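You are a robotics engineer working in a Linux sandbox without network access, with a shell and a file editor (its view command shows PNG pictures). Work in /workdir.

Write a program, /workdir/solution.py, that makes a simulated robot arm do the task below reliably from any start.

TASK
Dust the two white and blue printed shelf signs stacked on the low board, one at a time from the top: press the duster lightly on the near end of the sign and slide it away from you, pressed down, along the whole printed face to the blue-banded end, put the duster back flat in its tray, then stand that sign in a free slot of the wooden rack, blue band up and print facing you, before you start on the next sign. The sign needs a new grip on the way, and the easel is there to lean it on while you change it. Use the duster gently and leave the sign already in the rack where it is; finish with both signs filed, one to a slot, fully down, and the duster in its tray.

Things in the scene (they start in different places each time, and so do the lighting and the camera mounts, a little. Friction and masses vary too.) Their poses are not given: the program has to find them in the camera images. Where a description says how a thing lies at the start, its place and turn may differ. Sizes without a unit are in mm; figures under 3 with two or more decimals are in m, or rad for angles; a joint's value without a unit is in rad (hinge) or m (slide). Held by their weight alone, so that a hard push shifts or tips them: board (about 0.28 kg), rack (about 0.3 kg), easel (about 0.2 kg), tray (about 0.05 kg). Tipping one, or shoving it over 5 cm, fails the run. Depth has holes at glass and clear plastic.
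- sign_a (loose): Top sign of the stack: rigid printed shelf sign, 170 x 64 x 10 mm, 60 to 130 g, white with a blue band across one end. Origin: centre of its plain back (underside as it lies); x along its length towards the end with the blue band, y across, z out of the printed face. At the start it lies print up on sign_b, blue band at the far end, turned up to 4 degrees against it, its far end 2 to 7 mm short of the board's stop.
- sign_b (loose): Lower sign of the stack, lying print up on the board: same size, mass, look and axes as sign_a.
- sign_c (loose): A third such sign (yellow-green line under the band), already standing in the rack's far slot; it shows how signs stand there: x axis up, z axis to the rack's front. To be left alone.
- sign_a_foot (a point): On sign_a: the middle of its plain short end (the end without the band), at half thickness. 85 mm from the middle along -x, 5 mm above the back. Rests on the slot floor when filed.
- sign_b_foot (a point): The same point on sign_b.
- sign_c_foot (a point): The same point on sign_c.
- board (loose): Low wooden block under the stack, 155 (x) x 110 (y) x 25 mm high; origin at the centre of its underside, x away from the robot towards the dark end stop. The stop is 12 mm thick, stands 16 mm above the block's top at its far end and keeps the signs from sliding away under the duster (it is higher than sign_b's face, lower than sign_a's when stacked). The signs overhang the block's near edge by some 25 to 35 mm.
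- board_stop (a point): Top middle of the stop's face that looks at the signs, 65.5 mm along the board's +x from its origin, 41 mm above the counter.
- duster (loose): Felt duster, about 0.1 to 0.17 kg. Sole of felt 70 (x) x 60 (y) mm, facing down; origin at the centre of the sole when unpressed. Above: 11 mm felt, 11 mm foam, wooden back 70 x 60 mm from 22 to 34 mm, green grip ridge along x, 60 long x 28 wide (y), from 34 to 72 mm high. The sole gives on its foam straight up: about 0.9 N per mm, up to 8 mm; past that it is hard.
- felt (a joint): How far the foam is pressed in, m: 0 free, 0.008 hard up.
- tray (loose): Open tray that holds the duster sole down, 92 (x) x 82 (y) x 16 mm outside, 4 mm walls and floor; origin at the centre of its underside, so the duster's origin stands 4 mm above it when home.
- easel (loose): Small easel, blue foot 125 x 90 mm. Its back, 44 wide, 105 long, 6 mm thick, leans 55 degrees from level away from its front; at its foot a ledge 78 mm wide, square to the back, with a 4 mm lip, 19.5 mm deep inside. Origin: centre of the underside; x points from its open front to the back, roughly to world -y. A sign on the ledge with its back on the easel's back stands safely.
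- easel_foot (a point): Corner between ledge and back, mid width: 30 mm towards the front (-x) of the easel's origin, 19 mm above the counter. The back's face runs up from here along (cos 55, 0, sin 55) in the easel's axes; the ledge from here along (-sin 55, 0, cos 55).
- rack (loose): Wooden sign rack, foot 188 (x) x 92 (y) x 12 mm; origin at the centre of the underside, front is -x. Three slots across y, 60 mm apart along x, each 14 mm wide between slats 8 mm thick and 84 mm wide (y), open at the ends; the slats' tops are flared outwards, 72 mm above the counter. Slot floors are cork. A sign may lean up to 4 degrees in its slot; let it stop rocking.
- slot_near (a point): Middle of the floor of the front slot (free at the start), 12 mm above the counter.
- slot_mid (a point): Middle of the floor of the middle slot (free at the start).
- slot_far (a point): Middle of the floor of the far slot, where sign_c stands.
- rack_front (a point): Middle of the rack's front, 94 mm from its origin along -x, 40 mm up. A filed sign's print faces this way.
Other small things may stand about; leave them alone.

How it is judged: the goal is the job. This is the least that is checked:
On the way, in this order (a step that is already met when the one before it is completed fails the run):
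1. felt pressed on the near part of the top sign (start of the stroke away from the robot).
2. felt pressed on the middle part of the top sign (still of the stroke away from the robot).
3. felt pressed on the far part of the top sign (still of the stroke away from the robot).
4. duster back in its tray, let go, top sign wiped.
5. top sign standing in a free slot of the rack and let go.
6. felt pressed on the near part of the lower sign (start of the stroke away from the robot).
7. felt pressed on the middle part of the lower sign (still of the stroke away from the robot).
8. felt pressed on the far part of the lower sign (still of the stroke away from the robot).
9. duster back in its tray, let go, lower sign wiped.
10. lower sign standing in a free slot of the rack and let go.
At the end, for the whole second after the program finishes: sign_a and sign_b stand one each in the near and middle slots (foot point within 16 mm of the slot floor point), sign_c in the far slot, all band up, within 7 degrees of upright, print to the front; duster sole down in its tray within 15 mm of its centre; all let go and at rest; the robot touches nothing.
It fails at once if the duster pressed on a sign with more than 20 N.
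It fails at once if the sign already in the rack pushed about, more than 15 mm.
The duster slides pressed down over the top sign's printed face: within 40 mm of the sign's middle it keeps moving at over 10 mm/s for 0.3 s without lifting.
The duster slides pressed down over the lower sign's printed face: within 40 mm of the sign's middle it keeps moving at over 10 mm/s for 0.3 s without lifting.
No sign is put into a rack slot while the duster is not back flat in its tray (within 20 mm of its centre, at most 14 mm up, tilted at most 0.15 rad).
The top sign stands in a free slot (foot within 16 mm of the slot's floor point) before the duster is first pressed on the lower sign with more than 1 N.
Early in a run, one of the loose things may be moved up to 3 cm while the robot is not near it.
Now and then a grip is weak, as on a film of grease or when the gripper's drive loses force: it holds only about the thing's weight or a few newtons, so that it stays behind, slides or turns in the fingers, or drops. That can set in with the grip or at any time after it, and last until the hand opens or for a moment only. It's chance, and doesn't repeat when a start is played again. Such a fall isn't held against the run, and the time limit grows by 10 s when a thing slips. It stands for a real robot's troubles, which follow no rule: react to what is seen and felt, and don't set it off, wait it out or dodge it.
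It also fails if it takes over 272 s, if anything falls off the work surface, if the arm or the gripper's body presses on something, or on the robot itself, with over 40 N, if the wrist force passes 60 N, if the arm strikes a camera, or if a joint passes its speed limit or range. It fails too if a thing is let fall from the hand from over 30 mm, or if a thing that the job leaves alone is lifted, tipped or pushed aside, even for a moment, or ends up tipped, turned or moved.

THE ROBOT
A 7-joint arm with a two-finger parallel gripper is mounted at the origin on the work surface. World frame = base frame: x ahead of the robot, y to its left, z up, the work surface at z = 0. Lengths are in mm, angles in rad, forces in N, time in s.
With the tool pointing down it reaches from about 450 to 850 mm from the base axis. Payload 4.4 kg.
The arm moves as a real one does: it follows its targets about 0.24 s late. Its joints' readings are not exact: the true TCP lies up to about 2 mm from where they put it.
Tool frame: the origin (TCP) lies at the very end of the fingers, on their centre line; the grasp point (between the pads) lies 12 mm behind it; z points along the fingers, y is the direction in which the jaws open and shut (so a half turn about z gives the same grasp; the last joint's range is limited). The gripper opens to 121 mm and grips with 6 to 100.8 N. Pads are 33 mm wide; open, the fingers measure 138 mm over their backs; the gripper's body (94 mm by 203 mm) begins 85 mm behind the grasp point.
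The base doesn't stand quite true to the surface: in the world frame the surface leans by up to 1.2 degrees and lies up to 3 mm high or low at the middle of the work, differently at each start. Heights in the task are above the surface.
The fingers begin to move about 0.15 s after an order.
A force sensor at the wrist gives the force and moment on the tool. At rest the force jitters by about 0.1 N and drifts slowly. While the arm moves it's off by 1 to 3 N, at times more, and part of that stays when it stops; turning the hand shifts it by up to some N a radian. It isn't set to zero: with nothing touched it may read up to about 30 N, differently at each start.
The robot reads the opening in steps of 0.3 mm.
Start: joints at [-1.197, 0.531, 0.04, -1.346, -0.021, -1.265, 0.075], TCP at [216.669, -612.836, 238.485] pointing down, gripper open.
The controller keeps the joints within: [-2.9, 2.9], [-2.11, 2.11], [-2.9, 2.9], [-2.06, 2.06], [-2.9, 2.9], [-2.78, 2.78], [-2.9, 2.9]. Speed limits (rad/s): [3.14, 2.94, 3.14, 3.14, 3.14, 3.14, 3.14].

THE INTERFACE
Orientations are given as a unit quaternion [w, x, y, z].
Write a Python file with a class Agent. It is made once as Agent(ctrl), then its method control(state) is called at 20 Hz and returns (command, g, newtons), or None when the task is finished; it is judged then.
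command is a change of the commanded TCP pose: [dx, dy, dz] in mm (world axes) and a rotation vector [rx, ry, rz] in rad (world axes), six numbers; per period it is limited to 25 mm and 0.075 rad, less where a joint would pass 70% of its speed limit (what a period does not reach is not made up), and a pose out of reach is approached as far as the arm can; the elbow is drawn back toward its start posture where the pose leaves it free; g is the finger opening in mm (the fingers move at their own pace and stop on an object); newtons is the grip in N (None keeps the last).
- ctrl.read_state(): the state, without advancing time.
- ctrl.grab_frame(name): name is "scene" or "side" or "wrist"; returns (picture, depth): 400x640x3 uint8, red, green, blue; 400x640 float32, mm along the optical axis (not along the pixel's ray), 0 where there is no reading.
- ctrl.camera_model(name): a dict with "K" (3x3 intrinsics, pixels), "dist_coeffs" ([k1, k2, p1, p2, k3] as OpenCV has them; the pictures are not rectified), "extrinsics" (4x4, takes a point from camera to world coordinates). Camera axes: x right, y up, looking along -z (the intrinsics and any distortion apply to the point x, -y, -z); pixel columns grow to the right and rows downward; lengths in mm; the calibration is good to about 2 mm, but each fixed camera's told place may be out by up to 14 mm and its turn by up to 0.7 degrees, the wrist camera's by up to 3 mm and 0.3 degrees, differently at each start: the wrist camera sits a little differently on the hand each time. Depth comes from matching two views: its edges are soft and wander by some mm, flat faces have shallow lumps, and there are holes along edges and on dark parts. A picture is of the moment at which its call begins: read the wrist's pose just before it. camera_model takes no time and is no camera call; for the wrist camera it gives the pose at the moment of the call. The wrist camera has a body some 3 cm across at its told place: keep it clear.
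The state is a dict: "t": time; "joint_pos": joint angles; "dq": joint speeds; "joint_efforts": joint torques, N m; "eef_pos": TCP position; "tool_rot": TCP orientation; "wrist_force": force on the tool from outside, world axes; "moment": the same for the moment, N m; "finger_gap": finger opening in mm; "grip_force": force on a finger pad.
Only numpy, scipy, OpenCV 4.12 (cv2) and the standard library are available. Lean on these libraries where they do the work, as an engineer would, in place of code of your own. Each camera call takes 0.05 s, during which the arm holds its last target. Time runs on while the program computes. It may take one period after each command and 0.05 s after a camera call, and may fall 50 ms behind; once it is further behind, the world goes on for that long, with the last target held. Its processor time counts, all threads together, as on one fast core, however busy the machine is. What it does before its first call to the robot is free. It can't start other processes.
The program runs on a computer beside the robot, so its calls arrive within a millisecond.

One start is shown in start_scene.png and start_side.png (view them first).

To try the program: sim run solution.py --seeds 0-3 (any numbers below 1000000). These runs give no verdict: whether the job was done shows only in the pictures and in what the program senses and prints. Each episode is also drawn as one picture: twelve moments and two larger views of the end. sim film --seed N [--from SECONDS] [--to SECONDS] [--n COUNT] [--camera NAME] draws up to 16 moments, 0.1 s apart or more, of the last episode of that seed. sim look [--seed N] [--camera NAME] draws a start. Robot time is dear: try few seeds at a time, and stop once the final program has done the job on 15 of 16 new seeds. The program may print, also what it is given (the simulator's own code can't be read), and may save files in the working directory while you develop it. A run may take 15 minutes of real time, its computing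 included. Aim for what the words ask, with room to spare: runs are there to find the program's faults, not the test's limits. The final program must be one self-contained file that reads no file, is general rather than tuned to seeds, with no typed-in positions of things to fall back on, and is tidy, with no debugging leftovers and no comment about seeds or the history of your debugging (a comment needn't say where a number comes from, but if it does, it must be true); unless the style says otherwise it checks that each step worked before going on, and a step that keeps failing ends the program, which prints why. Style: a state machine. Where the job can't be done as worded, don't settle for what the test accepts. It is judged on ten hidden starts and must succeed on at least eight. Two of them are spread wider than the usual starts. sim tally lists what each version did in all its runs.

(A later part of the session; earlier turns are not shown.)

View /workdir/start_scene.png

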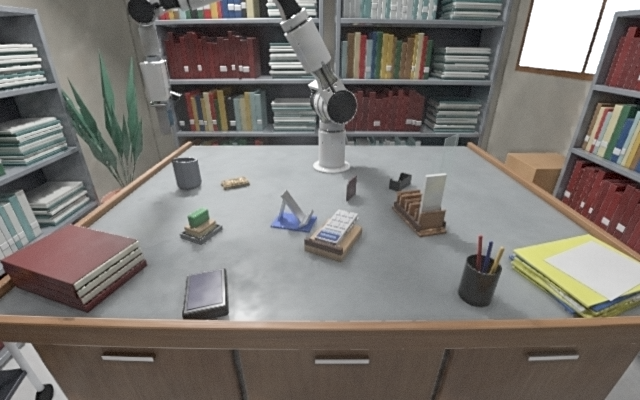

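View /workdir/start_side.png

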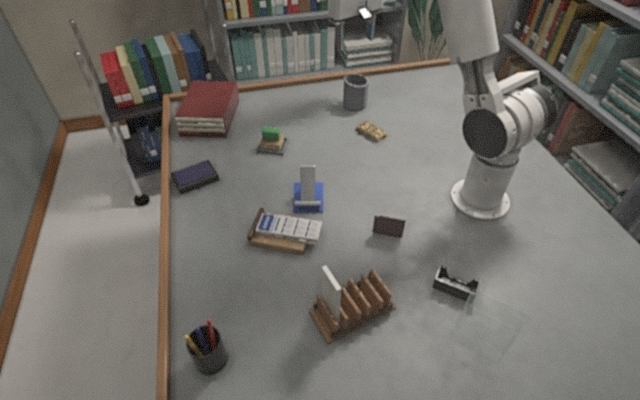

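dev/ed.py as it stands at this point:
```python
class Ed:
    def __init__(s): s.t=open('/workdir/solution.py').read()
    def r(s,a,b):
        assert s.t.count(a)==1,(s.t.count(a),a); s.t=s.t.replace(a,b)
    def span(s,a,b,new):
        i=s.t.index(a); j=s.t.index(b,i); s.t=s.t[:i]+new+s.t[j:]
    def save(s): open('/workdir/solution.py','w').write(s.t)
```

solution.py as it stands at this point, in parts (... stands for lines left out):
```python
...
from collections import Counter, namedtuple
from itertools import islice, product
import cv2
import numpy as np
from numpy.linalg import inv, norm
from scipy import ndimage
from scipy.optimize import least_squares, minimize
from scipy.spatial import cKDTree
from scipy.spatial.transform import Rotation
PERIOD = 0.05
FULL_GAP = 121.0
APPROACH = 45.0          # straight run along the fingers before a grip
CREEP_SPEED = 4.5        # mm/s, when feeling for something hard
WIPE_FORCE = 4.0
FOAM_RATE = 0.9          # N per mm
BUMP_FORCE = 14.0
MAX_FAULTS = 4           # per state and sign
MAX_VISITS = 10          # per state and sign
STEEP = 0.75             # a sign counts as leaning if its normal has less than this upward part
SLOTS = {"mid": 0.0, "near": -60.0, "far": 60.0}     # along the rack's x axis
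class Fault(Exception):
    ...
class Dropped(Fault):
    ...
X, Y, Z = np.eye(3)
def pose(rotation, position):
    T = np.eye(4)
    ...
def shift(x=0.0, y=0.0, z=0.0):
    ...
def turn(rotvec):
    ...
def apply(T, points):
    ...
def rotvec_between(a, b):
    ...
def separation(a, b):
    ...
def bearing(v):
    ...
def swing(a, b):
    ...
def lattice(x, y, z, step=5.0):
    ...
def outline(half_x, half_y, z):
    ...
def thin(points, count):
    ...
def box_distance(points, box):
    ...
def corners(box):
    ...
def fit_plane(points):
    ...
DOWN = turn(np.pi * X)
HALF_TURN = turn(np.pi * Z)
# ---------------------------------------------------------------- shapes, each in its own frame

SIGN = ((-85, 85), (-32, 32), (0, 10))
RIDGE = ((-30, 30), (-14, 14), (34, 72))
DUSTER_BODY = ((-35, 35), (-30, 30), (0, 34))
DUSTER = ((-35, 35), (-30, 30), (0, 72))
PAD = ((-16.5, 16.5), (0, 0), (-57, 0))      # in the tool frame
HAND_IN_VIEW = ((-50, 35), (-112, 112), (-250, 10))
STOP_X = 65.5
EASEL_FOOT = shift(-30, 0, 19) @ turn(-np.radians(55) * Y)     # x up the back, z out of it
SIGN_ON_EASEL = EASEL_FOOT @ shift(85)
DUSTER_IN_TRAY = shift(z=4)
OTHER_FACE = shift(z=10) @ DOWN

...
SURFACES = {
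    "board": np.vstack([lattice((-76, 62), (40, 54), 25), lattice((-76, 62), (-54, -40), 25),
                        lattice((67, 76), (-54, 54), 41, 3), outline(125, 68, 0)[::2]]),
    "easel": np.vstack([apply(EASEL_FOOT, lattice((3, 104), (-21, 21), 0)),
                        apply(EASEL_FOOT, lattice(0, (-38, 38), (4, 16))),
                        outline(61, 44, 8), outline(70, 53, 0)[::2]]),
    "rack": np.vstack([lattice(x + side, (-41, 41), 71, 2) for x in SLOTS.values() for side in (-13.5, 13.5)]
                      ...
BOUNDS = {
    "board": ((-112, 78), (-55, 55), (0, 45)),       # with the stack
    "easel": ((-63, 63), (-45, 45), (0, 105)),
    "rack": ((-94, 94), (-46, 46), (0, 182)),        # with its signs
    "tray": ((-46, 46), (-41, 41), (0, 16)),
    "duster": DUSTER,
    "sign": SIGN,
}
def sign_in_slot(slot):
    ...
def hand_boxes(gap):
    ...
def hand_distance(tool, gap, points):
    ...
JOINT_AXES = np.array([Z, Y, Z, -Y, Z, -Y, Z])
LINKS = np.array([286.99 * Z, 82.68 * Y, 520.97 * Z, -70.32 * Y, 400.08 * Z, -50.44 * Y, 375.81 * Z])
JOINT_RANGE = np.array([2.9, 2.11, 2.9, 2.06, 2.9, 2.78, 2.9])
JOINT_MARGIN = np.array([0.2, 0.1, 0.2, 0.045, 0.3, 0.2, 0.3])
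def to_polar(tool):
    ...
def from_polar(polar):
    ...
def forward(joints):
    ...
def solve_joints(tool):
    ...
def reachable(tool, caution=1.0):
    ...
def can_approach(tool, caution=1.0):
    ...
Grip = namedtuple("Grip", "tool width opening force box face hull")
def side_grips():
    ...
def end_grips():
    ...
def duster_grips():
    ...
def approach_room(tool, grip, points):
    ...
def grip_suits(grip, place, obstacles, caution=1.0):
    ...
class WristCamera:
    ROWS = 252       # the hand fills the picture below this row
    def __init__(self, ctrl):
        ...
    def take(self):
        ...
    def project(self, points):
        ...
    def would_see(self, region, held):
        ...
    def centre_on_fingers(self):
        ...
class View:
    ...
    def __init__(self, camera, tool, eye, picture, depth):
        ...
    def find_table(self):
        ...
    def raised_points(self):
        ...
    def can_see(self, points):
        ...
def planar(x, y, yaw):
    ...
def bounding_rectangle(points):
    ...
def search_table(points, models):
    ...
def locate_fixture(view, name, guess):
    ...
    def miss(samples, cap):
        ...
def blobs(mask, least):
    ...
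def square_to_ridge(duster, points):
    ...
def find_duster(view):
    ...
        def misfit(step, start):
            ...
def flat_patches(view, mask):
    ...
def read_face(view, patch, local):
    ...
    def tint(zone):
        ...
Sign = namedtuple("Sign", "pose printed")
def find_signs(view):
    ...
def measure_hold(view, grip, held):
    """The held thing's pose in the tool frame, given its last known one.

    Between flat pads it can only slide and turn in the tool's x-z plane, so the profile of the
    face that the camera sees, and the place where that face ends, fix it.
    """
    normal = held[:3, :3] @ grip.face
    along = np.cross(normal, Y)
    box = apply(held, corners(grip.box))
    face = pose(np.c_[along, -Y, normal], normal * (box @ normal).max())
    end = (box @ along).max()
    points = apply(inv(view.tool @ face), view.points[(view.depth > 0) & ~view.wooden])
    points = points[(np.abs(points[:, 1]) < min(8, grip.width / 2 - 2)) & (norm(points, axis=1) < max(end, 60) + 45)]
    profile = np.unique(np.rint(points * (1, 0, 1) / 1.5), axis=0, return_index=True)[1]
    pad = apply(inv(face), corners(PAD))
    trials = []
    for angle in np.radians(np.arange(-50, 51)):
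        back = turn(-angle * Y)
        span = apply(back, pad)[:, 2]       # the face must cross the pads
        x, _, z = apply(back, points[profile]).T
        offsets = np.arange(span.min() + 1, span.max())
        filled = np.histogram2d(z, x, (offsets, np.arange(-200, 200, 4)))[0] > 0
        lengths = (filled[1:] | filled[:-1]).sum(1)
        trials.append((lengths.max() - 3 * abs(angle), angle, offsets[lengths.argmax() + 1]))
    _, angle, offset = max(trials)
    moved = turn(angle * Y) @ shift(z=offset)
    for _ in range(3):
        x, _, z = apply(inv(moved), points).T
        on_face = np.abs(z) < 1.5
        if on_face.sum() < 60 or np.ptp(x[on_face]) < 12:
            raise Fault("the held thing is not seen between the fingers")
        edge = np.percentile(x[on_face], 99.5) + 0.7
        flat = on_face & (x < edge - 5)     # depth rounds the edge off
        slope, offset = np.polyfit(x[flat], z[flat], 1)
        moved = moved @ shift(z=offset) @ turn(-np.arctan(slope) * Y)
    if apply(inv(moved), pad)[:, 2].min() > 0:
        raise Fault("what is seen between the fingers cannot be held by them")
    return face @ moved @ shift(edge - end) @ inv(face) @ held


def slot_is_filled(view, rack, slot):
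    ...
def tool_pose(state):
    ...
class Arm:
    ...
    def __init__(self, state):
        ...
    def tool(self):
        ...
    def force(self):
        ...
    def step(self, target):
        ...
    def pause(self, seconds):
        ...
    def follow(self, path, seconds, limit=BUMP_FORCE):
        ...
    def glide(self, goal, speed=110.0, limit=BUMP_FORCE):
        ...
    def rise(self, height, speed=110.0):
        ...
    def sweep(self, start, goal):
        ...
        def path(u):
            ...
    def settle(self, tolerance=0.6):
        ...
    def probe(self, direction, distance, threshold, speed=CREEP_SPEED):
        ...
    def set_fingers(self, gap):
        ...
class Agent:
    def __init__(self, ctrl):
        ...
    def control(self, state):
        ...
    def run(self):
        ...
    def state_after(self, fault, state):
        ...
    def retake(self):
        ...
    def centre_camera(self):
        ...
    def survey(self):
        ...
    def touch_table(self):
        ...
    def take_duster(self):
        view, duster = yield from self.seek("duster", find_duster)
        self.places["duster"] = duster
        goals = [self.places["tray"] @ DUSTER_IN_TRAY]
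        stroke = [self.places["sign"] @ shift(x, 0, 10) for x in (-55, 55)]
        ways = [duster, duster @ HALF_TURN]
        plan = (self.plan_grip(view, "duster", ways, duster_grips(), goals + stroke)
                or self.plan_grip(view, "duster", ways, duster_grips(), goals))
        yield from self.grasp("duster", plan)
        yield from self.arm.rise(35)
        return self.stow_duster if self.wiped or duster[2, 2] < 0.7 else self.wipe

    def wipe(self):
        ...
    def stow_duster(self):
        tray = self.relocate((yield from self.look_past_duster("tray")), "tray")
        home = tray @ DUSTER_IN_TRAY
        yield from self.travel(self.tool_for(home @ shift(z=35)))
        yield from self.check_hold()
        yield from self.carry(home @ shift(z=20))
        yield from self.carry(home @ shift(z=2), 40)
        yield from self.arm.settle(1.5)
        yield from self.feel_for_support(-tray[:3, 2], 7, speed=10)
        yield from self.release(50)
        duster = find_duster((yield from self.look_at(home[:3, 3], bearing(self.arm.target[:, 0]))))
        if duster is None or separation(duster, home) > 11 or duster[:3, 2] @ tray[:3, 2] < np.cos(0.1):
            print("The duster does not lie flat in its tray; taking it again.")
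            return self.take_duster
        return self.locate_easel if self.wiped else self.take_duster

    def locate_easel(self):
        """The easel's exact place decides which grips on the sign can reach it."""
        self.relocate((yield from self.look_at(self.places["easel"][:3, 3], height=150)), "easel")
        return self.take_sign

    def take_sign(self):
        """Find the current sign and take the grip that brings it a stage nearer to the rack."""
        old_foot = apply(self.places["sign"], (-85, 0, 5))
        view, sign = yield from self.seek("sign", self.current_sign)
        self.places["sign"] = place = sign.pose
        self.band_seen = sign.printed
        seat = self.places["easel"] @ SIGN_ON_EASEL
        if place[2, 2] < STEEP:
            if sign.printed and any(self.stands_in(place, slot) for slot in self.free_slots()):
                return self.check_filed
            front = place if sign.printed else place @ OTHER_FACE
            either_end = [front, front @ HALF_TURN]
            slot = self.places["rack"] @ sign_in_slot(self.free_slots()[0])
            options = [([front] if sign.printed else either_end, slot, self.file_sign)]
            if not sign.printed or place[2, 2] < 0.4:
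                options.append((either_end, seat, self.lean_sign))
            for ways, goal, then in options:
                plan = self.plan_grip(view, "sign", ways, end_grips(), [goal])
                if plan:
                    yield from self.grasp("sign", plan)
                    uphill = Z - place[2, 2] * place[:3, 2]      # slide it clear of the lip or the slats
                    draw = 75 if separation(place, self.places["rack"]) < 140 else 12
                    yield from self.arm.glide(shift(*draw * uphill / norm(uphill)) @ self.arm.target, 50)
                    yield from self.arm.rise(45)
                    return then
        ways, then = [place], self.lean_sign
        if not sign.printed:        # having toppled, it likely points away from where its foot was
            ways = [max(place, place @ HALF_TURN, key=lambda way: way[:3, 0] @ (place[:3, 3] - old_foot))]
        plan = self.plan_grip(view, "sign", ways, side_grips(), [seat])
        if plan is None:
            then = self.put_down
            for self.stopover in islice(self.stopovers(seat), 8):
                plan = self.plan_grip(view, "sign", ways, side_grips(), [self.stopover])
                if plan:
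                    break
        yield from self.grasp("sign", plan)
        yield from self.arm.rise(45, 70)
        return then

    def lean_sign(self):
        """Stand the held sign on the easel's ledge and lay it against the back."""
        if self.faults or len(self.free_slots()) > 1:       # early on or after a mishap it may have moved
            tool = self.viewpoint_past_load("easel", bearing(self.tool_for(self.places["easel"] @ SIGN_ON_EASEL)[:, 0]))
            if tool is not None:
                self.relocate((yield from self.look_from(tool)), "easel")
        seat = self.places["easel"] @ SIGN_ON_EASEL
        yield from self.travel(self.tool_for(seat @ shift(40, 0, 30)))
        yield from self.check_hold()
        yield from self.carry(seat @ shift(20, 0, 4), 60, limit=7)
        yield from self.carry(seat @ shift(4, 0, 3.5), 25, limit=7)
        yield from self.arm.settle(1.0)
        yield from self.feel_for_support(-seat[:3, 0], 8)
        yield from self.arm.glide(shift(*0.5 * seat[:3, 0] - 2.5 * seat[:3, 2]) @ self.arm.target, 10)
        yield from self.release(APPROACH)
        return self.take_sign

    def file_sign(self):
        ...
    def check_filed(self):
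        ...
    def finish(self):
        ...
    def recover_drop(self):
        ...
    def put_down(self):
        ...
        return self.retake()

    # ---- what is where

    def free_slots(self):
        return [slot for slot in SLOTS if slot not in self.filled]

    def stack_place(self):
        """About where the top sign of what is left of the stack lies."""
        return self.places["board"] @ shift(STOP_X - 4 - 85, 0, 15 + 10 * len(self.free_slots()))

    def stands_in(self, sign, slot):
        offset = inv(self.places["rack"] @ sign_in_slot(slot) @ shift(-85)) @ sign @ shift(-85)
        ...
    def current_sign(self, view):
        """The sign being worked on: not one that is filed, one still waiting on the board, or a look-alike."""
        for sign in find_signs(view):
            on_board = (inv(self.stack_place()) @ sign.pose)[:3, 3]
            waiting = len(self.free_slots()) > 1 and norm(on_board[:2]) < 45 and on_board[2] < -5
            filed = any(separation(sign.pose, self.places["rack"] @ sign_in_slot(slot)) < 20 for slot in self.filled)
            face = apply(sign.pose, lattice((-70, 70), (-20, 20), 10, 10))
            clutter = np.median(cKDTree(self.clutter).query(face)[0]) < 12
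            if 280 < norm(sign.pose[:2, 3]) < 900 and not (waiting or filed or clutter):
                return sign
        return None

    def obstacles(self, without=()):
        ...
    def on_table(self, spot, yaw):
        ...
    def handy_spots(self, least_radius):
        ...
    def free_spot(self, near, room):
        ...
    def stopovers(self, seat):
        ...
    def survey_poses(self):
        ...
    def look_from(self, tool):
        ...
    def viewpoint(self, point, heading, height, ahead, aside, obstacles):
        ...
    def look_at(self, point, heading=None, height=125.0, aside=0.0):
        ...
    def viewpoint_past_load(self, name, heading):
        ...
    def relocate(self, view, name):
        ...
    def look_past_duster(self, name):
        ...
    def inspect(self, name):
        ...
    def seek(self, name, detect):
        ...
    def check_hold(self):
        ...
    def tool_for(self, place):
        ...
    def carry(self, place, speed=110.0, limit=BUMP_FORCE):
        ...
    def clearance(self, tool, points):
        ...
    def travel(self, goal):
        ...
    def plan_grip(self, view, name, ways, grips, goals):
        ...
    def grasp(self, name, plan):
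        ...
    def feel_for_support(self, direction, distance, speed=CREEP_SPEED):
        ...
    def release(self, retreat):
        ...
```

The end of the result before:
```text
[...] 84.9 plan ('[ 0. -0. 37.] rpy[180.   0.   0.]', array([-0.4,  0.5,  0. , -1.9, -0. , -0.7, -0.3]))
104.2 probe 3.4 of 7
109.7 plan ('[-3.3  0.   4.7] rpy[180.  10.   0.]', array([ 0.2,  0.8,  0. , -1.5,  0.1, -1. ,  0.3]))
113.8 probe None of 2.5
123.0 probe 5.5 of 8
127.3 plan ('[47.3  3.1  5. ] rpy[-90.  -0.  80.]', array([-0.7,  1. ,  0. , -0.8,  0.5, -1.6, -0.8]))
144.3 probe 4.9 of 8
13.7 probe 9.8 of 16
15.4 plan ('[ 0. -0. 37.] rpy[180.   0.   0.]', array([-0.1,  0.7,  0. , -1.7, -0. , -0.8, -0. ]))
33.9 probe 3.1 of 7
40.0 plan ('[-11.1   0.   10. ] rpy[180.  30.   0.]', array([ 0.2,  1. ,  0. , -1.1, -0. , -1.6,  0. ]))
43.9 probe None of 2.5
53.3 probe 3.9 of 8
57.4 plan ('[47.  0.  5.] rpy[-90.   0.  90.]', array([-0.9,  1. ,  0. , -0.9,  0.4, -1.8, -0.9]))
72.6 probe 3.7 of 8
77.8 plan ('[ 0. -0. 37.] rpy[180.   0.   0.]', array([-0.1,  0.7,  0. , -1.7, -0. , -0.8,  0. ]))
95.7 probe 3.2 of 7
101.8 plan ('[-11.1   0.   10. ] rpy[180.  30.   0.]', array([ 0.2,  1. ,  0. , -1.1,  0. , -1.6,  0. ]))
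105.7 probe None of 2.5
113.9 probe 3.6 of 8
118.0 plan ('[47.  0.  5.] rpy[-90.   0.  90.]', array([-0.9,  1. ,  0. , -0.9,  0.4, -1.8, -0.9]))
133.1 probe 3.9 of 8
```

```bash
cd /workdir/dev; python3 - <<'E'
from ed import Ed
e=Ed()
e.span("    def locate_easel","    def take_sign",'''    def locate_fixtures(self):
        """The exact places of rack and easel decide which grips on the sign have reach and room."""
        for name in ("rack", "easel") if self.on_first_sign() else ("easel",):
            self.relocate((yield from self.look_at(self.places[name][:3, 3], height=BOUNDS[name][2][1] + 45)), name)
        return self.take_sign

''')
e.r("self.locate_easel","self.locate_fixtures")
e.t=e.t.replace("len(self.free_slots()) > 1","self.on_first_sign()")
e.r("    def stack_place(self):","    def on_first_sign(self):\n        return len(self.free_slots()) > 1\n\n    def stack_place(self):")
e.r("""        self.places["duster"] = duster
""","""        if self.load is None:       # still in its tray, which may have been moved with it
            self.places["tray"] = shift(*(duster - self.places["duster"])[:3, 3]) @ self.places["tray"]
        self.places["duster"] = duster
""")
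e.r("np.ptp(x[on_face]) < 12","np.ptp(np.percentile(x[on_face], (5, 99.5))) < 10")
e.save()
E
sed -i 's/locate_easel/locate_fixtures/' tail.py; cd ..; wc -l solution.py; awk 'length>120{print FNR": "length}' solution.py; sed -n '600,1000p' solution.py
```

```bash
cd /workdir; sed -n '1000,$p' solution.py
```

```text
1292 solution.py
664: 121
    def tool(self):
        return tool_pose(self.state)

    @property
    def force(self):
        return np.array(self.state["wrist_force"])

    def step(self, target):
        change = np.r_[target[:3, 3] - self.target[:3, 3], rotvec_between(self.target, target)]
        self.target = target
        yield change
        if self.held_width and self.state["finger_gap"] < self.held_width - 6:
            raise Dropped("it slipped out of the fingers")

    def pause(self, seconds):
        """Hold still; returns the mean wrist force."""
        forces = []
        for _ in range(round(seconds / PERIOD)):
            yield from self.step(self.target)
            forces.append(self.force)
        return np.mean(forces, axis=0)

    def follow(self, path, seconds, limit=BUMP_FORCE):
        """Ease along path(0..1); back off if the hand meets something."""
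        steps = max(int(np.ceil(seconds / PERIOD)), 3)
        rest, trail, bumps = self.force, [self.target], 0
        for u in np.arange(1, steps + 1) / steps:
            trail.append(path(u * u * (3 - 2 * u)))
            yield from self.step(trail[-1])
            bumps = bumps + 1 if min(norm(self.force - rest), norm(self.force - self.force_bias)) > limit else 0
            if bumps == 2:
                for target in trail[-3:-16:-2]:
                    yield from self.step(target)
                raise Fault("the hand met something on its way")

    def glide(self, goal, speed=110.0, limit=BUMP_FORCE):
        """Move in a straight line."""
        start = self.target
        move, spin = goal[:3, 3] - start[:3, 3], rotvec_between(start, goal)
        yield from self.follow(lambda u: pose((turn(u * spin) @ start)[:3, :3], start[:3, 3] + u * move),
                               max(norm(move) / speed, norm(spin) / 0.6), limit)

    def rise(self, height, speed=110.0):
        yield from self.glide(shift(z=height) @ self.target, speed)

    def sweep(self, start, goal):
        """Move round the base between two polar poses, at a pace that the joints can keep."""
        def path(u):
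            return from_polar(start + u * (goal - start))

        distance = separation(path(0), path(1))
        seconds = max(distance / 260, np.sqrt(distance / 300), norm(goal[3:] - start[3:]) / 0.8,
                      norm(rotvec_between(path(0), path(1))) / 0.8)
        joints = [solve_joints(path(u)) for u in np.linspace(0, 1, 5)]
        if all(q is not None for q in joints):
            seconds = max(seconds, 4 * np.abs(np.diff(joints, axis=0)).max() / 1.1)
        yield from self.follow(path, seconds)

    def settle(self, tolerance=0.6):
        """Wait for the arm to arrive, making up any part of the move that the controller left out."""
        goal, rest = self.target, self.force
        for _ in range(3):
            for _ in range(36):
                yield from self.step(goal)
                if separation(self.tool, goal) < tolerance and norm(rotvec_between(self.tool, goal)) < 0.006 * tolerance:
                    return
                if min(norm(self.force - rest), norm(self.force - self.force_bias)) > 9:
                    yield from self.step(self.tool)
                    raise Fault("the hand met something short of its target")
            if separation(self.tool, goal) < 1.5 and norm(rotvec_between(self.tool, goal)) < 0.01:
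                return
            self.target = self.tool
            yield from self.glide(goal)
        raise Fault("the arm does not reach its target")

    def probe(self, direction, distance, threshold, speed=CREEP_SPEED):
        """Creep on until something resists; returns the tool's pose at that moment, or None."""
        rest = yield from self.pause(0.2)
        felt = []
        creep = int(distance / (speed * PERIOD))
        for i in range(creep + 6):
            yield from self.step(shift(*direction * speed * PERIOD * (i < creep)) @ self.target)
            resistance = (rest - self.force) @ direction
            felt = felt + [self.tool] if resistance > threshold else []
            if len(felt) == 2 or resistance > 3 * threshold:
                overrun = (self.target[:3, 3] - felt[0][:3, 3]) @ direction
                yield from self.step(shift(*-overrun * direction) @ self.target)
                yield from self.pause(0.2)
                return felt[0]
        return None

    def set_fingers(self, gap):
        """Move the fingers and wait until they have stopped."""
        self.gap, self.held_width = gap, None
        yield from self.pause(0.25)
        for _ in range(20):
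            before = self.state["finger_gap"]
            yield from self.pause(0.15)
            if abs(self.state["finger_gap"] - before) < 0.2:
                return


# ---------------------------------------------------------------- the job

class Agent:
    def __init__(self, ctrl):
        self.arm = Arm(ctrl.read_state())
        self.camera = WristCamera(ctrl)
        self.table = None
        self.places = {}                     # last known poses of the fixtures, the duster and the current sign
        self.clutter = np.empty((0, 3))
        self.filled = ["far"]
        self.wiped = False
        self.band_seen = False
        self.load = None                     # name of the thing gripped last
        self.grip = None
        self.held = None                     # the held thing's pose in the tool frame
        self.stopover = None                 # where on the table the held sign is to be laid
        self.faults, self.visits = Counter(), Counter()
        self.retries = 0
        self.machine = self.run()

    def control(self, state):
        self.arm.state = state
        change = next(self.machine, None)
        return None if change is None else (change, self.arm.gap, self.arm.squeeze)

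    def run(self):
        """Each state is a generator that drives the arm and returns the next state."""
        state = self.centre_camera
        while state:
            name = state.__name__
            self.visits[name] += 1
            self.retries = self.faults[name]
            if self.visits[name] > MAX_VISITS:
                print(f"Giving up: {name} keeps coming round without progress.")
                return
            try:
                state = yield from state()
            except Fault as fault:
                print(f"{self.arm.state['t']:.1f} s, {name}: {fault}")
                self.faults[name] += 1
                if self.faults[name] > MAX_FAULTS:
                    print(f"Giving up: {name} keeps failing ({fault}).")
                    return
                state = self.state_after(fault, state)

    def state_after(self, fault, state):
        """Try again; if that has been tried with a thing in hand, set it down and take a new grip."""
        set_down = {self.wipe: self.stow_duster, self.stow_duster: self.put_down, self.lean_sign: self.put_down,
                    self.file_sign: self.lean_sign, self.put_down: self.put_down}
        if isinstance(fault, Dropped):
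            return self.recover_drop
        if self.grip is None:
            return self.retake() if state in (*set_down, self.recover_drop) else state
        if state in set_down and self.faults[state.__name__] % 2:
            return state
        return self.lean_sign if self.grip.face is X else set_down.get(state, self.put_down)

    def retake(self):
        return self.take_duster if self.load == "duster" else self.take_sign

    # ---- states

    def centre_camera(self):
        yield from self.arm.pause(0.1)
        self.camera.centre_on_fingers()
        self.arm.gap = 20
        return self.survey

    def survey(self):
        """Look over the work area and find everything roughly."""
        clouds, dusters = [], []
        for tool in self.survey_poses():
            view = yield from self.look_from(tool)
            clouds.append(apply(inv(view.table), view.points[view.scene]))
            duster = find_duster(view)
            if duster is not None and duster[2, 2] > 0.95:
                dusters.append((separation(duster, view.eye), duster, view.table))
        if not dusters:
            raise Fault("the duster is not in sight")
        _, duster, self.table = min(dusters, key=lambda seen: seen[0])
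        if duster[:2, 0] @ duster[:2, 3] < 0:
            duster = duster @ HALF_TURN
        points = np.vstack(clouds)
        stack = np.vstack([SURFACES["board"], lattice((-100, 55), (-28, 28), 45, 8)])
        found = search_table(points, {"board": stack, "easel": SURFACES["easel"], "rack": SURFACES["rack"]})
        self.places = {name: self.table @ place for name, place in found.items()}
        self.places.update(duster=duster, tray=duster @ inv(DUSTER_IN_TRAY), sign=self.stack_place())
        points = apply(self.table, thin(points[(points[:, 2] > 10) & (norm(points[:, :2], axis=1) > 220)], 8000))
        for name, bounds in BOUNDS.items():
            points = points[box_distance(apply(inv(self.places[name]), points), bounds) > 25]
        self.clutter = points
        return self.touch_table

    def touch_table(self):
        """Touch a bare spot with the fingertips, to correct the heights that the camera gives."""
        spot = self.free_spot(self.places["tray"][:3, 3], 115)
        view = yield from self.look_at(spot, height=90)
        x, y, _ = apply(inv(view.table), spot)
        tool = view.table @ planar(x, y, bearing(spot)) @ DOWN
        if hand_distance(tool, self.arm.gap, view.raised_points()).min(initial=np.inf) < 10:
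            self.clutter = np.vstack([self.clutter, spot])
            raise Fault("the spot to be touched is not bare")
        yield from self.arm.glide(tool @ shift(z=-8))
        yield from self.arm.settle()
        touch = yield from self.arm.probe(tool[:3, 2], 16, 2.5)
        yield from self.arm.rise(60)
        error = np.inf if touch is None else (inv(tool) @ touch)[2, 3]
        if abs(error) > 6:
            raise Fault("the table was not felt where it is seen")
        self.camera.correction[2] += error
        return self.take_duster

    def take_duster(self):
        view, duster = yield from self.seek("duster", find_duster)
        if self.load is None:       # still in its tray, which may have been moved with it
            self.places["tray"] = shift(*(duster - self.places["duster"])[:3, 3]) @ self.places["tray"]
        self.places["duster"] = duster
        goals = [self.places["tray"] @ DUSTER_IN_TRAY]
        stroke = [self.places["sign"] @ shift(x, 0, 10) for x in (-55, 55)]
        ways = [duster, duster @ HALF_TURN]
        plan = (self.plan_grip(view, "duster", ways, duster_grips(), goals + stroke)
                or self.plan_grip(view, "duster", ways, duster_grips(), goals))
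        yield from self.grasp("duster", plan)
        yield from self.arm.rise(35)
        return self.stow_duster if self.wiped or duster[2, 2] < 0.7 else self.wipe

    def wipe(self):
        """Press the felt on the near end of the top sign and slide it to the banded end."""
        view = yield from self.look_past_duster("board")
        board = self.relocate(view, "board")
        signs = [sign.pose for sign in find_signs(view) if separation(sign.pose, self.stack_place()) < 50]
        if not signs:
            raise Fault("no sign is seen on the board")
        sign = signs[0] if signs[0][:3, 0] @ board[:3, 0] > 0 else signs[0] @ HALF_TURN
        self.places["sign"] = sign
        last = 55.0
        if (inv(board) @ sign)[2, 3] < 30:       # the stop stands proud of the lower sign
            last = min(last, apply(inv(sign) @ board, lattice(STOP_X, (-32, 32), 41))[:, 0].min() - 35 - 2)
        first, face, up = -56.0, sign @ shift(z=10), sign[:3, 2]

        yield from self.travel(self.tool_for(face @ shift(first, 0, 36)))
        yield from self.check_hold()
        yield from self.carry(face @ shift(first, 0, 4), 35, limit=6)
        yield from self.arm.settle()
        rest = yield from self.arm.pause(0.3)
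        held, level, loads = self.held, 4.0, []
        pressing, sliding = 36, 56
        for u in np.clip(np.arange(-pressing, sliding + 7) / sliding, 0, 1):
            load = (self.arm.force - rest) @ up
            if load > 2.5 * WIPE_FORCE:
                yield from self.arm.rise(30)
                raise Fault("the duster pressed too hard")
            level = max(level + (0.03 if u else 0.09) * (load - WIPE_FORCE) / FOAM_RATE, -12)
            along = first + (last - first) * u * u * (3 - 2 * u)
            yield from self.arm.step(self.tool_for(face @ shift(along, 0, level)))
            if u:
                loads.append(load)
        yield from self.arm.rise(35)
        yield from self.arm.settle(3)
        self.held = measure_hold(self.camera.take(), self.grip, held)
        if separation(held, self.held) > 8 or ndimage.uniform_filter1d(loads, 6).min() < 0.4 * WIPE_FORCE:
            print("The duster slipped or lifted during the stroke; taking a new grip to wipe again.")
        else:
            self.wiped = True
        return self.stow_duster

    def stow_duster(self):
        tray = self.relocate((yield from self.look_past_duster("tray")), "tray")
        home = tray @ DUSTER_IN_TRAY
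        yield from self.travel(self.tool_for(home @ shift(z=35)))
        yield from self.check_hold()
        yield from self.carry(home @ shift(z=20))
        yield from self.carry(home @ shift(z=2), 40)
        yield from self.arm.settle(1.5)
        yield from self.feel_for_support(-tray[:3, 2], 7, speed=10)
        yield from self.release(50)
        duster = find_duster((yield from self.look_at(home[:3, 3], bearing(self.arm.target[:, 0]))))
        if duster is None or separation(duster, home) > 11 or duster[:3, 2] @ tray[:3, 2] < np.cos(0.1):
            print("The duster does not lie flat in its tray; taking it again.")
            return self.take_duster
        return self.locate_fixtures if self.wiped else self.take_duster

    def locate_fixtures(self):
        """The exact places of rack and easel decide which grips on the sign have reach and room."""
        for name in ("rack", "easel") if self.on_first_sign() else ("easel",):
            self.relocate((yield from self.look_at(self.places[name][:3, 3], height=BOUNDS[name][2][1] + 45)), name)
        return self.take_sign

    def take_sign(self):
        """Find the current sign and take the grip that brings it a stage nearer to the rack."""
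        old_foot = apply(self.places["sign"], (-85, 0, 5))
        view, sign = yield from self.seek("sign", self.current_sign)
        self.places["sign"] = place = sign.pose
        self.band_seen = sign.printed
        seat = self.places["easel"] @ SIGN_ON_EASEL
        if place[2, 2] < STEEP:
            if sign.printed and any(self.stands_in(place, slot) for slot in self.free_slots()):
                return self.check_filed
            front = place if sign.printed else place @ OTHER_FACE
            either_end = [front, front @ HALF_TURN]
            slot = self.places["rack"] @ sign_in_slot(self.free_slots()[0])
            options = [([front] if sign.printed else either_end, slot, self.file_sign)]
            if not sign.printed or place[2, 2] < 0.4:
                options.append((either_end, seat, self.lean_sign))
            for ways, goal, then in options:
                plan = self.plan_grip(view, "sign", ways, end_grips(), [goal])
                if plan:
                    yield from self.grasp("sign", plan)
                    uphill = Z - place[2, 2] * place[:3, 2]      # slide it clear of the lip or the slats
                    draw = 75 if separation(place, self.places["rack"]) < 140 else 12
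                    yield from self.arm.glide(shift(*draw * uphill / norm(uphill)) @ self.arm.target, 50)
                    yield from self.arm.rise(45)
                    return then
        ways, then = [place], self.lean_sign
        if not sign.printed:        # having toppled, it likely points away from where its foot was
            ways = [max(place, place @ HALF_TURN, key=lambda way: way[:3, 0] @ (place[:3, 3] - old_foot))]
        plan = self.plan_grip(view, "sign", ways, side_grips(), [seat])
        if plan is None:
            then = self.put_down
            for self.stopover in islice(self.stopovers(seat), 8):
                plan = self.plan_grip(view, "sign", ways, side_grips(), [self.stopover])
                if plan:
                    break
        yield from self.grasp("sign", plan)
        yield from self.arm.rise(45, 70)
        return then

    def lean_sign(self):
        """Stand the held sign on the easel's ledge and lay it against the back."""
        if self.faults or self.on_first_sign():       # early on or after a mishap it may have moved
            tool = self.viewpoint_past_load("easel", bearing(self.tool_for(self.places["easel"] @ SIGN_ON_EASEL)[:, 0]))
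            if tool is not None:
                self.relocate((yield from self.look_from(tool)), "easel")
        seat = self.places["easel"] @ SIGN_ON_EASEL
        yield from self.travel(self.tool_for(seat @ shift(40, 0, 30)))
        yield from self.check_hold()
        yield from self.carry(seat @ shift(20, 0, 4), 60, limit=7)
        yield from self.carry(seat @ shift(4, 0, 3.5), 25, limit=7)
        yield from self.arm.settle(1.0)
        yield from self.feel_for_support(-seat[:3, 0], 8)
        yield from self.arm.glide(shift(*0.5 * seat[:3, 0] - 2.5 * seat[:3, 2]) @ self.arm.target, 10)
        yield from self.release(APPROACH)
        return self.take_sign

    def file_sign(self):
        """Lower the hanging sign into a free slot until it rests on the floor."""
        slot = sign_in_slot(self.free_slots()[0])
        above = shift(78)
        beside = self.tool_for(self.places["rack"] @ slot @ above)
        across = self.places["rack"][:3, 1]      # stand off along the slot until the slats are in mid picture
        ahead = apply(inv(beside) @ self.places["rack"], (0, 0, 60))[0]
        view = yield from self.look_from(shift(*across * (ahead - 90) / (across @ beside[:3, 0])) @ beside)
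        rack = self.relocate(view, "rack")
        seat = rack @ slot
        yield from self.carry(seat @ above)
        yield from self.check_hold()
        yield from self.carry(seat @ shift(65), 50)
        yield from self.arm.settle()
        try:
            yield from self.carry(seat @ shift(42), 18, limit=7)
            yield from self.carry(seat @ shift(4), 35, limit=7)
        except Dropped:
            raise
        except Fault:
            yield from self.carry(seat @ above, 60, limit=np.inf)
            raise
        yield from self.arm.pause(0.3)
        yield from self.feel_for_support(-rack[:3, 2], 8)
        yield from self.release(65)
        return self.check_filed if self.band_seen else self.take_sign

    def check_filed(self):
        top = apply(self.places["sign"], (85, 0, 5))
        view = yield from self.look_at(top, bearing(self.arm.target[:, 0]), height=40)
        rack = self.relocate(view, "rack")
        filled = [slot for slot in self.free_slots() if slot_is_filled(view, rack, slot)]
        if not filled:
            print("The sign is not fully down in a slot; taking it again.")
            return self.take_sign
        self.filled.append(filled[0])
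        if not self.free_slots():
            return self.finish
        self.wiped = False
        self.places["sign"] = self.stack_place()
        self.faults.clear()
        self.visits.clear()
        return self.take_duster

    def finish(self):
        yield from self.arm.pause(1.0)
        print("Both signs are dusted and filed, and the duster is in its tray.")

    def recover_drop(self):
        """Draw the empty hand clear and let the lost thing come to rest."""
        name = self.load
        yield from self.release(0)
        fall = apply(inv(self.table) @ self.places[name], corners(BOUNDS[name]))[:, 2].min()
        self.places[name] = shift(z=-fall) @ self.places[name]
        yield from self.arm.rise(max(200 - self.arm.target[2, 3], 20))
```

```text
        yield from self.arm.rise(max(200 - self.arm.target[2, 3], 20))
        yield from self.arm.pause(0.5)
        return self.retake()

    def put_down(self):
        """Lay the held thing on a bare part of the table, to take a better grip on it."""
        place = self.stopover
        if place is None:
            spot = self.free_spot(self.arm.target[:3, 3], 110)
            place = min((self.on_table(spot, bearing(spot) + yaw) for yaw in np.pi / 2 * np.arange(4)),
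                        key=lambda T: abs(to_polar(self.tool_for(T))[3]) + 9 * (not reachable(self.tool_for(T))))
        if self.tool_for(place)[2, 2] > -0.3:
            raise Fault(f"the {self.load} cannot be laid down with this grip")
        hover = 40 if self.faults["put_down"] == 0 else 90
        yield from self.travel(self.tool_for(place @ shift(z=hover)))
        if self.faults["put_down"] == 0:     # after a fault the hold is in doubt: feel all the way down
            yield from self.check_hold()
            hover = 5
            yield from self.carry(place @ shift(z=hover), 40, limit=7)
        yield from self.arm.settle(1.0)
        yield from self.feel_for_support(-Z, hover + 3)
        yield from self.release(APPROACH)
        return self.retake()

    # ---- what is where

    def free_slots(self):
        return [slot for slot in SLOTS if slot not in self.filled]

    def on_first_sign(self):
        return len(self.free_slots()) > 1

    def stack_place(self):
        """About where the top sign of what is left of the stack lies."""
        return self.places["board"] @ shift(STOP_X - 4 - 85, 0, 15 + 10 * len(self.free_slots()))

    def stands_in(self, sign, slot):
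        offset = inv(self.places["rack"] @ sign_in_slot(slot) @ shift(-85)) @ sign @ shift(-85)
        return norm(offset[1:3, 3]) < 10 and abs(offset[0, 3]) < 5 and min(offset[0, 0], offset[2, 2]) > 0.99

    def current_sign(self, view):
        """The sign being worked on: not one that is filed, one still waiting on the board, or a look-alike."""
        for sign in find_signs(view):
            on_board = (inv(self.stack_place()) @ sign.pose)[:3, 3]
            waiting = self.on_first_sign() and norm(on_board[:2]) < 45 and on_board[2] < -5
            filed = any(separation(sign.pose, self.places["rack"] @ sign_in_slot(slot)) < 20 for slot in self.filled)
            face = apply(sign.pose, lattice((-70, 70), (-20, 20), 10, 10))
            clutter = np.median(cKDTree(self.clutter).query(face)[0]) < 12
            if 280 < norm(sign.pose[:2, 3]) < 900 and not (waiting or filed or clutter):
                return sign
        return None

    def obstacles(self, without=()):
        parts = [self.clutter]
        for name, place in self.places.items():
            if name in without or (self.grip and name == self.load):
                continue
            if name in SURFACES:
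                parts.append(apply(place, SURFACES[name][SURFACES[name][:, 2] > 0][::2]))
            else:
                parts.append(apply(place, lattice(*(SIGN if name == "sign" else DUSTER), 14)))
            if name == "rack":
                parts += [apply(place @ sign_in_slot(slot), lattice(*SIGN, 14)) for slot in self.filled]
        return np.vstack(parts)

    def on_table(self, spot, yaw):
        return self.table @ planar(*apply(inv(self.table), spot)[:2], yaw)

    def handy_spots(self, least_radius):
        """Places on the surveyed part of the table that are within easy reach."""
        spots = apply(self.table, lattice((300, 720), (-480, 400), 0, 20))
        radius = norm(spots[:, :2], axis=1)
        return spots[(radius > least_radius) & (radius < 730)]

    def free_spot(self, near, room):
        """A bare place on the table, as close to `near` as there is room."""
        spots = self.handy_spots(550)
        space = cKDTree(self.obstacles()[:, :2]).query(spots[:, :2])[0]
        return spots[np.argmin(norm(spots - near, axis=1) + 50 * np.maximum(room - space, 0))]

    def stopovers(self, seat):
        """Yield places on the table from which a sign can be carried to its seat on the easel.

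        One is needed when no single grip reaches both the sign and an easel close to the base.
        """
        others = self.obstacles(["sign", "easel"])
        grips = list(islice((grip for grip in side_grips() if grip_suits(grip, seat, others, 1.3)), 4))
        points, spots = self.obstacles(["sign"]), self.handy_spots(480)
        here = self.places["sign"][:3, 3]
        spots = spots[norm(spots - here, axis=1) > 60]
        detour = norm(spots - here, axis=1) + norm(spots - seat[:3, 3], axis=1)
        for spot, yaw in product(spots[np.argsort(detour)], np.radians([-60, -30, -90, 0, 30])):
            place = self.on_table(spot, bearing(spot) + yaw)
            if box_distance(apply(inv(place), points), ((-85, 85), (-50, 50), (-20, 300))).min() < 30:
                continue
            if any(grip_suits(grip, place, points, 1.5) for grip in grips):
                yield place

    # ---- looking

    def survey_poses(self):
        side = np.sign(self.arm.target[1, 3]) or 1
        return [from_polar((480, azimuth * side, 390, 0, 0, 0)) for azimuth in (0.6, 0.05, -0.5)]

    def look_from(self, tool):
        yield from self.travel(tool)
        yield from self.arm.settle(3)
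        view = self.camera.take()
        if self.grip:
            self.held = measure_hold(view, self.grip, self.held)
            view.scene &= box_distance(apply(inv(view.tool @ self.held), view.points), self.grip.hull) > 8
        view.find_table()
        return view

    def viewpoint(self, point, heading, height, ahead, aside, obstacles):
        """A tool pose within reach that looks down at a point, or None.

        The point lies `ahead` of and `aside` from the camera and at least `height` below the
        fingertips. Each retry of a state looks from higher up.
        """
        outward = np.cross(Z, point) / norm(point[:2])
        x, y = self.camera.mount[:2, 3]
        for lean in (0, 0.1, -0.1, 0.2, -0.2, 0.3, 0.45, -0.4, 0.6):
            tool = (shift(*point) @ turn(lean * outward) @ turn(heading * Z) @ DOWN
                    @ shift(-x - ahead, -y - aside, -height - 30 * self.retries))
            while self.clearance(tool, obstacles) < 25:
                tool = shift(z=15) @ tool
            if reachable(tool):
                return tool
        return None

    def look_at(self, point, heading=None, height=125.0, aside=0.0):
        for yaw in ([] if heading is None else [heading]) + [bearing(point)]:
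            tool = self.viewpoint(point, yaw, height, 0, aside, self.obstacles())
            if tool is not None:
                return (yield from self.look_from(tool))
        raise Fault("no viewpoint is within reach")

    def viewpoint_past_load(self, name, heading):
        """The nearest viewpoint on a fixture from which the held thing does not hide it, or None."""
        region = apply(self.places[name], corners(np.add(BOUNDS[name], ((-10, 10), (-10, 10), (0, 0)))))
        load, obstacles = apply(self.held, corners(self.grip.hull)), self.obstacles()
        for height in (85, 125, 175, 240):
            tools = [self.viewpoint(region.mean(0), heading, height, ahead, aside, obstacles)
                     for ahead, aside in ((25, 0), (50, 0), (0, 135), (0, -135), (0, 175), (0, -175))]
            tools = [T for T in tools if T is not None and self.camera.would_see(apply(inv(T), region), load)]
            if name == "easel":     # from behind, its back is seen edge on
                tools = [T for T in tools if (inv(self.places[name]) @ T @ self.camera.mount)[0, 3] < 70]
            if tools:
                return min(tools, key=lambda T: separation(T, self.arm.target) + 3 * separation(T, self.places[name]))
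        return None

    def relocate(self, view, name):
        self.places[name] = locate_fixture(view, name, self.places[name])
        return self.places[name]

    def look_past_duster(self, name):
        tool = self.viewpoint_past_load(name, bearing(self.tool_for(self.places[name])[:, 0]))
        if tool is None:
            raise Fault(f"no viewpoint on the {name} is within reach")
        return (yield from self.look_from(tool))

    def inspect(self, name):
        """Look closely at a thing's last known place; a leaning sign shows best from in front."""
        place = self.places[name]
        if name == "sign" and abs(place[2, 2]) < STEEP:
            aside = (170 if abs(place[2, 2]) < 0.4 else 50) + 25 * self.retries
            heading = bearing(place[:, 2]) - np.pi / 2
            if np.cos(heading - bearing(place[:, 3])) < -0.7:
                heading, aside = heading + np.pi, -aside
            return (yield from self.look_at(place[:3, 3], heading, aside=aside))
        return (yield from self.look_at(place[:3, 3]))

    def seek(self, name, detect):
        """Look for a thing where it was last, from round about, then all over; returns a close view and the find."""
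        view = yield from self.inspect(name)
        found = detect(view)
        if found is not None:
            return view, found
        point = self.places[name][:3, 3] * (1, 1, 0)
        around = [self.viewpoint(point, bearing(point) + twist, 230, 0, aside, self.obstacles())
                  for twist, aside in ((np.pi / 2, 190), (0, 190), (0, -190))]
        for tool in [T for T in around if T is not None] + self.survey_poses():
            found = detect((yield from self.look_from(tool)))
            if found is not None:
                self.places[name] = found.pose if name == "sign" else found
                view = yield from self.inspect(name)
                found = detect(view)
                if found is not None:
                    return view, found
        raise Fault(f"the {name} is not in sight")

    def check_hold(self):
        yield from self.arm.settle(3)
        self.held = measure_hold(self.camera.take(), self.grip, self.held)

    # ---- moving and gripping

    def tool_for(self, place):
        """The tool pose that puts the held thing at a place."""
        return place @ inv(self.held)

    def carry(self, place, speed=110.0, limit=BUMP_FORCE):
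        """Move the held thing straight to a place."""
        if not reachable(self.tool_for(place), caution=0.1):
            raise Fault(f"the {self.load}'s place is out of reach with this grip")
        yield from self.arm.glide(self.tool_for(place), speed, limit)

    def clearance(self, tool, points):
        """Room, up to 25 mm, between the points and the hand with what it holds."""
        near = points[(norm(points[:, :2] - tool[:2, 3], axis=1) < 400) & (points[:, 2] > tool[2, 3] - 170)]
        gap = max(self.arm.gap, self.arm.state["finger_gap"])
        distance = hand_distance(tool, gap, near[near[:, 2] > tool[2, 3] - 50]).min(initial=25)
        if self.grip:
            distance = box_distance(apply(inv(tool @ self.held), near), self.grip.hull).min(initial=distance)
        return distance

    def travel(self, goal):
        """Go to a tool pose, crossing over as low as the things in between allow."""
        points = self.obstacles()
        if not reachable(goal, caution=0.1) or hand_distance(goal, self.arm.gap, points).min(initial=0) < -3:
            raise Fault("the hand has no reach or no room where it should go")
        start, end = to_polar(self.arm.target), to_polar(goal)
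        margin = min(self.clearance(self.arm.target, points), self.clearance(goal, points), 22) - 2
        samples = int(separation(self.arm.target, goal) / 25 + norm(end[3:] - start[3:]) / 0.25) + 3
        up, over = start.copy(), end.copy()
        for level in np.arange(min(start[2], end[2]), 400, 20):
            up[2], over[2] = max(start[2], level), max(end[2], level)
            if all(self.clearance(from_polar(polar), points) >= margin for polar in np.linspace(up, over, samples)):
                break
        for a, b in ((start, up), (up, over), (over, end)):
            if not np.allclose(a, b):
                yield from self.arm.sweep(a, b)

    def plan_grip(self, view, name, ways, grips, goals):
        """The first grip with reach and room both at the thing and at its goals, or None.

        `ways` are equivalent poses of the thing. Returns the grip and the tool pose that takes it.
        """
        grips = list(grips)
        seen = view.raised_points()
        apart = box_distance(apply(inv(ways[0]), seen), grips[0].hull)
        seen = np.vstack([thin(seen[(apart > 5) & (apart < 40)], 2500), thin(seen[apart >= 40], 1500)])
        others = self.obstacles([name, "easel", "tray", "board", "sign"])
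        for grip, way in product(grips, ways):
            tool = way @ grip.tool
            hand = apply(inv(view.table) @ tool, np.vstack([corners(box) for box in hand_boxes(grip.opening)]))
            if (hand[:, 2].min() > -0.5 and all(grip_suits(grip, goal, others) for goal in goals)
                    and can_approach(tool) and np.sum(approach_room(tool, grip, seen) < 0.5) < 3):
                return grip, tool
        return None

    def grasp(self, name, plan):
        if plan is None:
            raise Fault(f"no grip on the {name} has reach and room")
        grip, tool = plan
        self.arm.gap, self.arm.squeeze = grip.opening, grip.force
        yield from self.travel(tool @ shift(z=-APPROACH))
        yield from self.arm.settle(2)
        if grip.box is SIGN and grip.face is Z:      # the fingertips end close to what the sign lies on
            up = (tool @ inv(grip.tool))[:3, 2]
            yield from self.arm.glide(shift(*2.5 * up) @ tool, 40, limit=8)
            yield from self.arm.settle(1.0)
            if (yield from self.arm.probe(-up, 2.5, 2.0)) is not None:
                yield from self.arm.glide(shift(*up) @ self.arm.target)
        else:
            yield from self.arm.glide(tool, 45, limit=8)
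        yield from self.arm.settle()
        yield from self.arm.set_fingers(0)
        if abs(self.arm.state["finger_gap"] - grip.width) > 4:
            yield from self.arm.set_fingers(grip.opening)
            yield from self.arm.glide(tool @ shift(z=-APPROACH))
            raise Fault(f"the fingers did not close on the {name}")
        self.load, self.grip, self.held, self.arm.held_width = name, grip, inv(grip.tool), grip.width

    def feel_for_support(self, direction, distance, speed=CREEP_SPEED):
        """Creep on until the held thing is borne: it pushes back, or it slides in a weak grip."""
        for _ in range(2):
            if (yield from self.arm.probe(direction, distance, 1.5, speed)) is not None:
                return
            before = self.held
            yield from self.check_hold()
            if (self.arm.target @ (before - self.held))[:3, 3] @ direction > 2.5:
                return
        yield from self.arm.glide(shift(*-2 * distance * direction) @ self.arm.target, 40)
        raise Fault("no support is felt where it was seen")

    def release(self, retreat):
        self.places[self.load] = self.arm.target @ self.held
        opening = self.grip.width + 18
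        self.grip = self.held = self.stopover = None
        yield from self.arm.set_fingers(opening)
        yield from self.arm.glide(self.arm.target @ shift(z=-retreat))
```

```bash
cd /workdir/dev; python3 - <<'E'
from ed import Ed
e=Ed()
e.span("    def take_sign(self):","    def lean_sign",'''    def take_sign(self):
        """Find the current sign and take the grip that brings it a stage nearer to the rack."""
        old_foot = apply(self.places["sign"], (-85, 0, 5))
        view, (place, printed) = yield from self.seek("sign", self.current_sign)
        self.places["sign"], self.band_seen, self.stopover = place, printed, None
        if printed and any(self.stands_in(place, slot) for slot in self.free_slots()):
            return self.check_filed
        plan, then = self.plan_by_end(view, place, printed) if place[2, 2] < STEEP else (None, None)
        if plan:
            yield from self.grasp("sign", plan)
            uphill = Z - place[2, 2] * place[:3, 2]      # slide it clear of the lip or the slats
            draw = 75 if separation(place, self.places["rack"]) < 140 else 12
            yield from self.arm.glide(shift(*draw * uphill / norm(uphill)) @ self.arm.target, 50)
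        else:
            if not printed and place[:3, 0] @ (place[:3, 3] - old_foot) < 0:
                place = place @ HALF_TURN                # having toppled, it likely points away from its old foot
            plan, then = self.plan_by_sides(view, place)
            yield from self.grasp("sign", plan)
        yield from self.arm.rise(45, 80)
        return then

''')
e.r("    def grasp(self",'''    def plan_by_end(self, view, place, printed):
        """A grip on a leaning sign's end, for the rack or failing that the easel, and the state to follow it."""
        front = place if printed else place @ OTHER_FACE
        either_end = [front, front @ HALF_TURN]
        slot = self.places["rack"] @ sign_in_slot(self.free_slots()[0])
        plan = self.plan_grip(view, "sign", [front] if printed else either_end, end_grips(), [slot])
        if plan or (printed and place[2, 2] > UPRIGHT):
            return plan, self.file_sign
        return self.plan_grip(view, "sign", either_end, end_grips(), [self.easel_seat()]), self.lean_sign

    def plan_by_sides(self, view, place):
        """A grip across a sign's width, for the easel or failing that a stopover, and the state to follow it."""
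        plan = self.plan_grip(view, "sign", [place], side_grips(), [self.easel_seat()])
        if plan:
            return plan, self.lean_sign
        for stopover in islice(self.stopovers(self.easel_seat()), 8):
            plan = self.plan_grip(view, "sign", [place], side_grips(), [stopover])
            if plan:
                self.stopover = stopover
                break
        return plan, self.put_down

    def grasp(self''')
e.r("    def stands_in(",'''    def easel_seat(self):
        return self.places["easel"] @ SIGN_ON_EASEL

    def stands_in(''')
e.r('self.tool_for(self.places["easel"] @ SIGN_ON_EASEL)','self.tool_for(self.easel_seat())')
e.r('        seat = self.places["easel"] @ SIGN_ON_EASEL\n','        seat = self.easel_seat()\n')
e.r("SLOTS = {","UPRIGHT = 0.4            # and as standing if it has less than this\nSLOTS = {")
e.r("abs(place[2, 2]) < 0.4 else","abs(place[2, 2]) < UPRIGHT else")
e.r("""35, limit=7)
        except Dropped:""","""35, limit=7)
            yield from self.check_hold()
            if (inv(seat) @ self.arm.target @ self.held)[0, 3] > 15:
                raise Fault("the sign has caught on the slats and slid in the fingers")
        except Dropped:""")
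e.r("        yield from self.arm.pause(0.3)\n        yield from self.feel","        yield from self.arm.pause(0.2)\n        yield from self.feel")
e.r("HAND_IN_VIEW =","FINGER = ((-16.5, 16.5), (0, 0), (-97, 0))\nHAND_IN_VIEW =")
e.r("    pad = apply(inv(face), corners(PAD))","    finger = apply(inv(face), corners(FINGER))")
e.r("apply(back, pad)[:, 2]       # the face must cross the pads","apply(back, finger)[:, 2]       # the face must pass between the fingers")
e.r("apply(inv(moved), pad)","apply(inv(moved), finger)")
e.r("""                if separation(self.tool, goal) < tolerance and norm(rotvec_between(self.tool, goal)) < 0.006 * tolerance:
""","""                error = max(separation(self.tool, goal), 160 * norm(rotvec_between(self.tool, goal)))
                if error < tolerance:
""")
e.r("if separation(self.tool, goal) < 1.5 and norm(rotvec_between(self.tool, goal)) < 0.01:","if error < 1.5:")
e.t=e.t.replace("min(norm(self.force - rest), norm(self.force - self.force_bias))","self.push(rest)")
e.r("    def step(self, target):",'''    def push(self, rest):
        """The size of a force that has come on since the reading was `rest`; one that lets up does not count."""
        return min(norm(self.force - rest), norm(self.force - self.force_bias))

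    def step(self, target):''')
e.r("        pressing, sliding = 36, 56\n","        pressing, sliding = 36, 56               # control periods\n")
e.save()
E
cd ..; awk 'length>120{print FNR}' solution.py; sim run solution.py --seeds 100-103
```

```text
seed 100: ran (142.12 s, 3.57 s of it while the program computed)
  peaks (forces smoothed over 0.04 s; joint_speed as a share of its limit): {'wrist_N': 16.98, 'joint_speed': 0.44}
  printed:
    Both signs are dusted and filed, and the duster is in its tray.
seed 101: ran (139.31 s, 4.26 s of it while the program computed)
  peaks (forces smoothed over 0.04 s; joint_speed as a share of its limit): {'wrist_N': 13.79, 'joint_speed': 0.45}
  printed:
    Both signs are dusted and filed, and the duster is in its tray.
seed 102: ran (135.39 s, 3.34 s of it while the program computed)
  peaks (forces smoothed over 0.04 s; joint_speed as a share of its limit): {'wrist_N': 15.7, 'joint_speed': 0.44}
  printed:
    Both signs are dusted and filed, and the duster is in its tray.
seed 103: ran (151.42 s, 4.07 s of it while the program computed)
  peaks (forces smoothed over 0.04 s; joint_speed as a share of its limit): {'wrist_N': 8.03, 'joint_speed': 0.39}
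  printed:
    127.7 s, file_sign: it slipped out of the fingers
    Both signs are dusted and filed, and the duster is in its tray.
seed 100 drawn, picture: /workdir/pics/film_43_100.png
seed 101 drawn, picture: /workdir/pics/film_43_101.png
seed 102 drawn, picture: /workdir/pics/film_43_102.png
seed 103 drawn, picture: /workdir/pics/film_43_103.png
4 run
```

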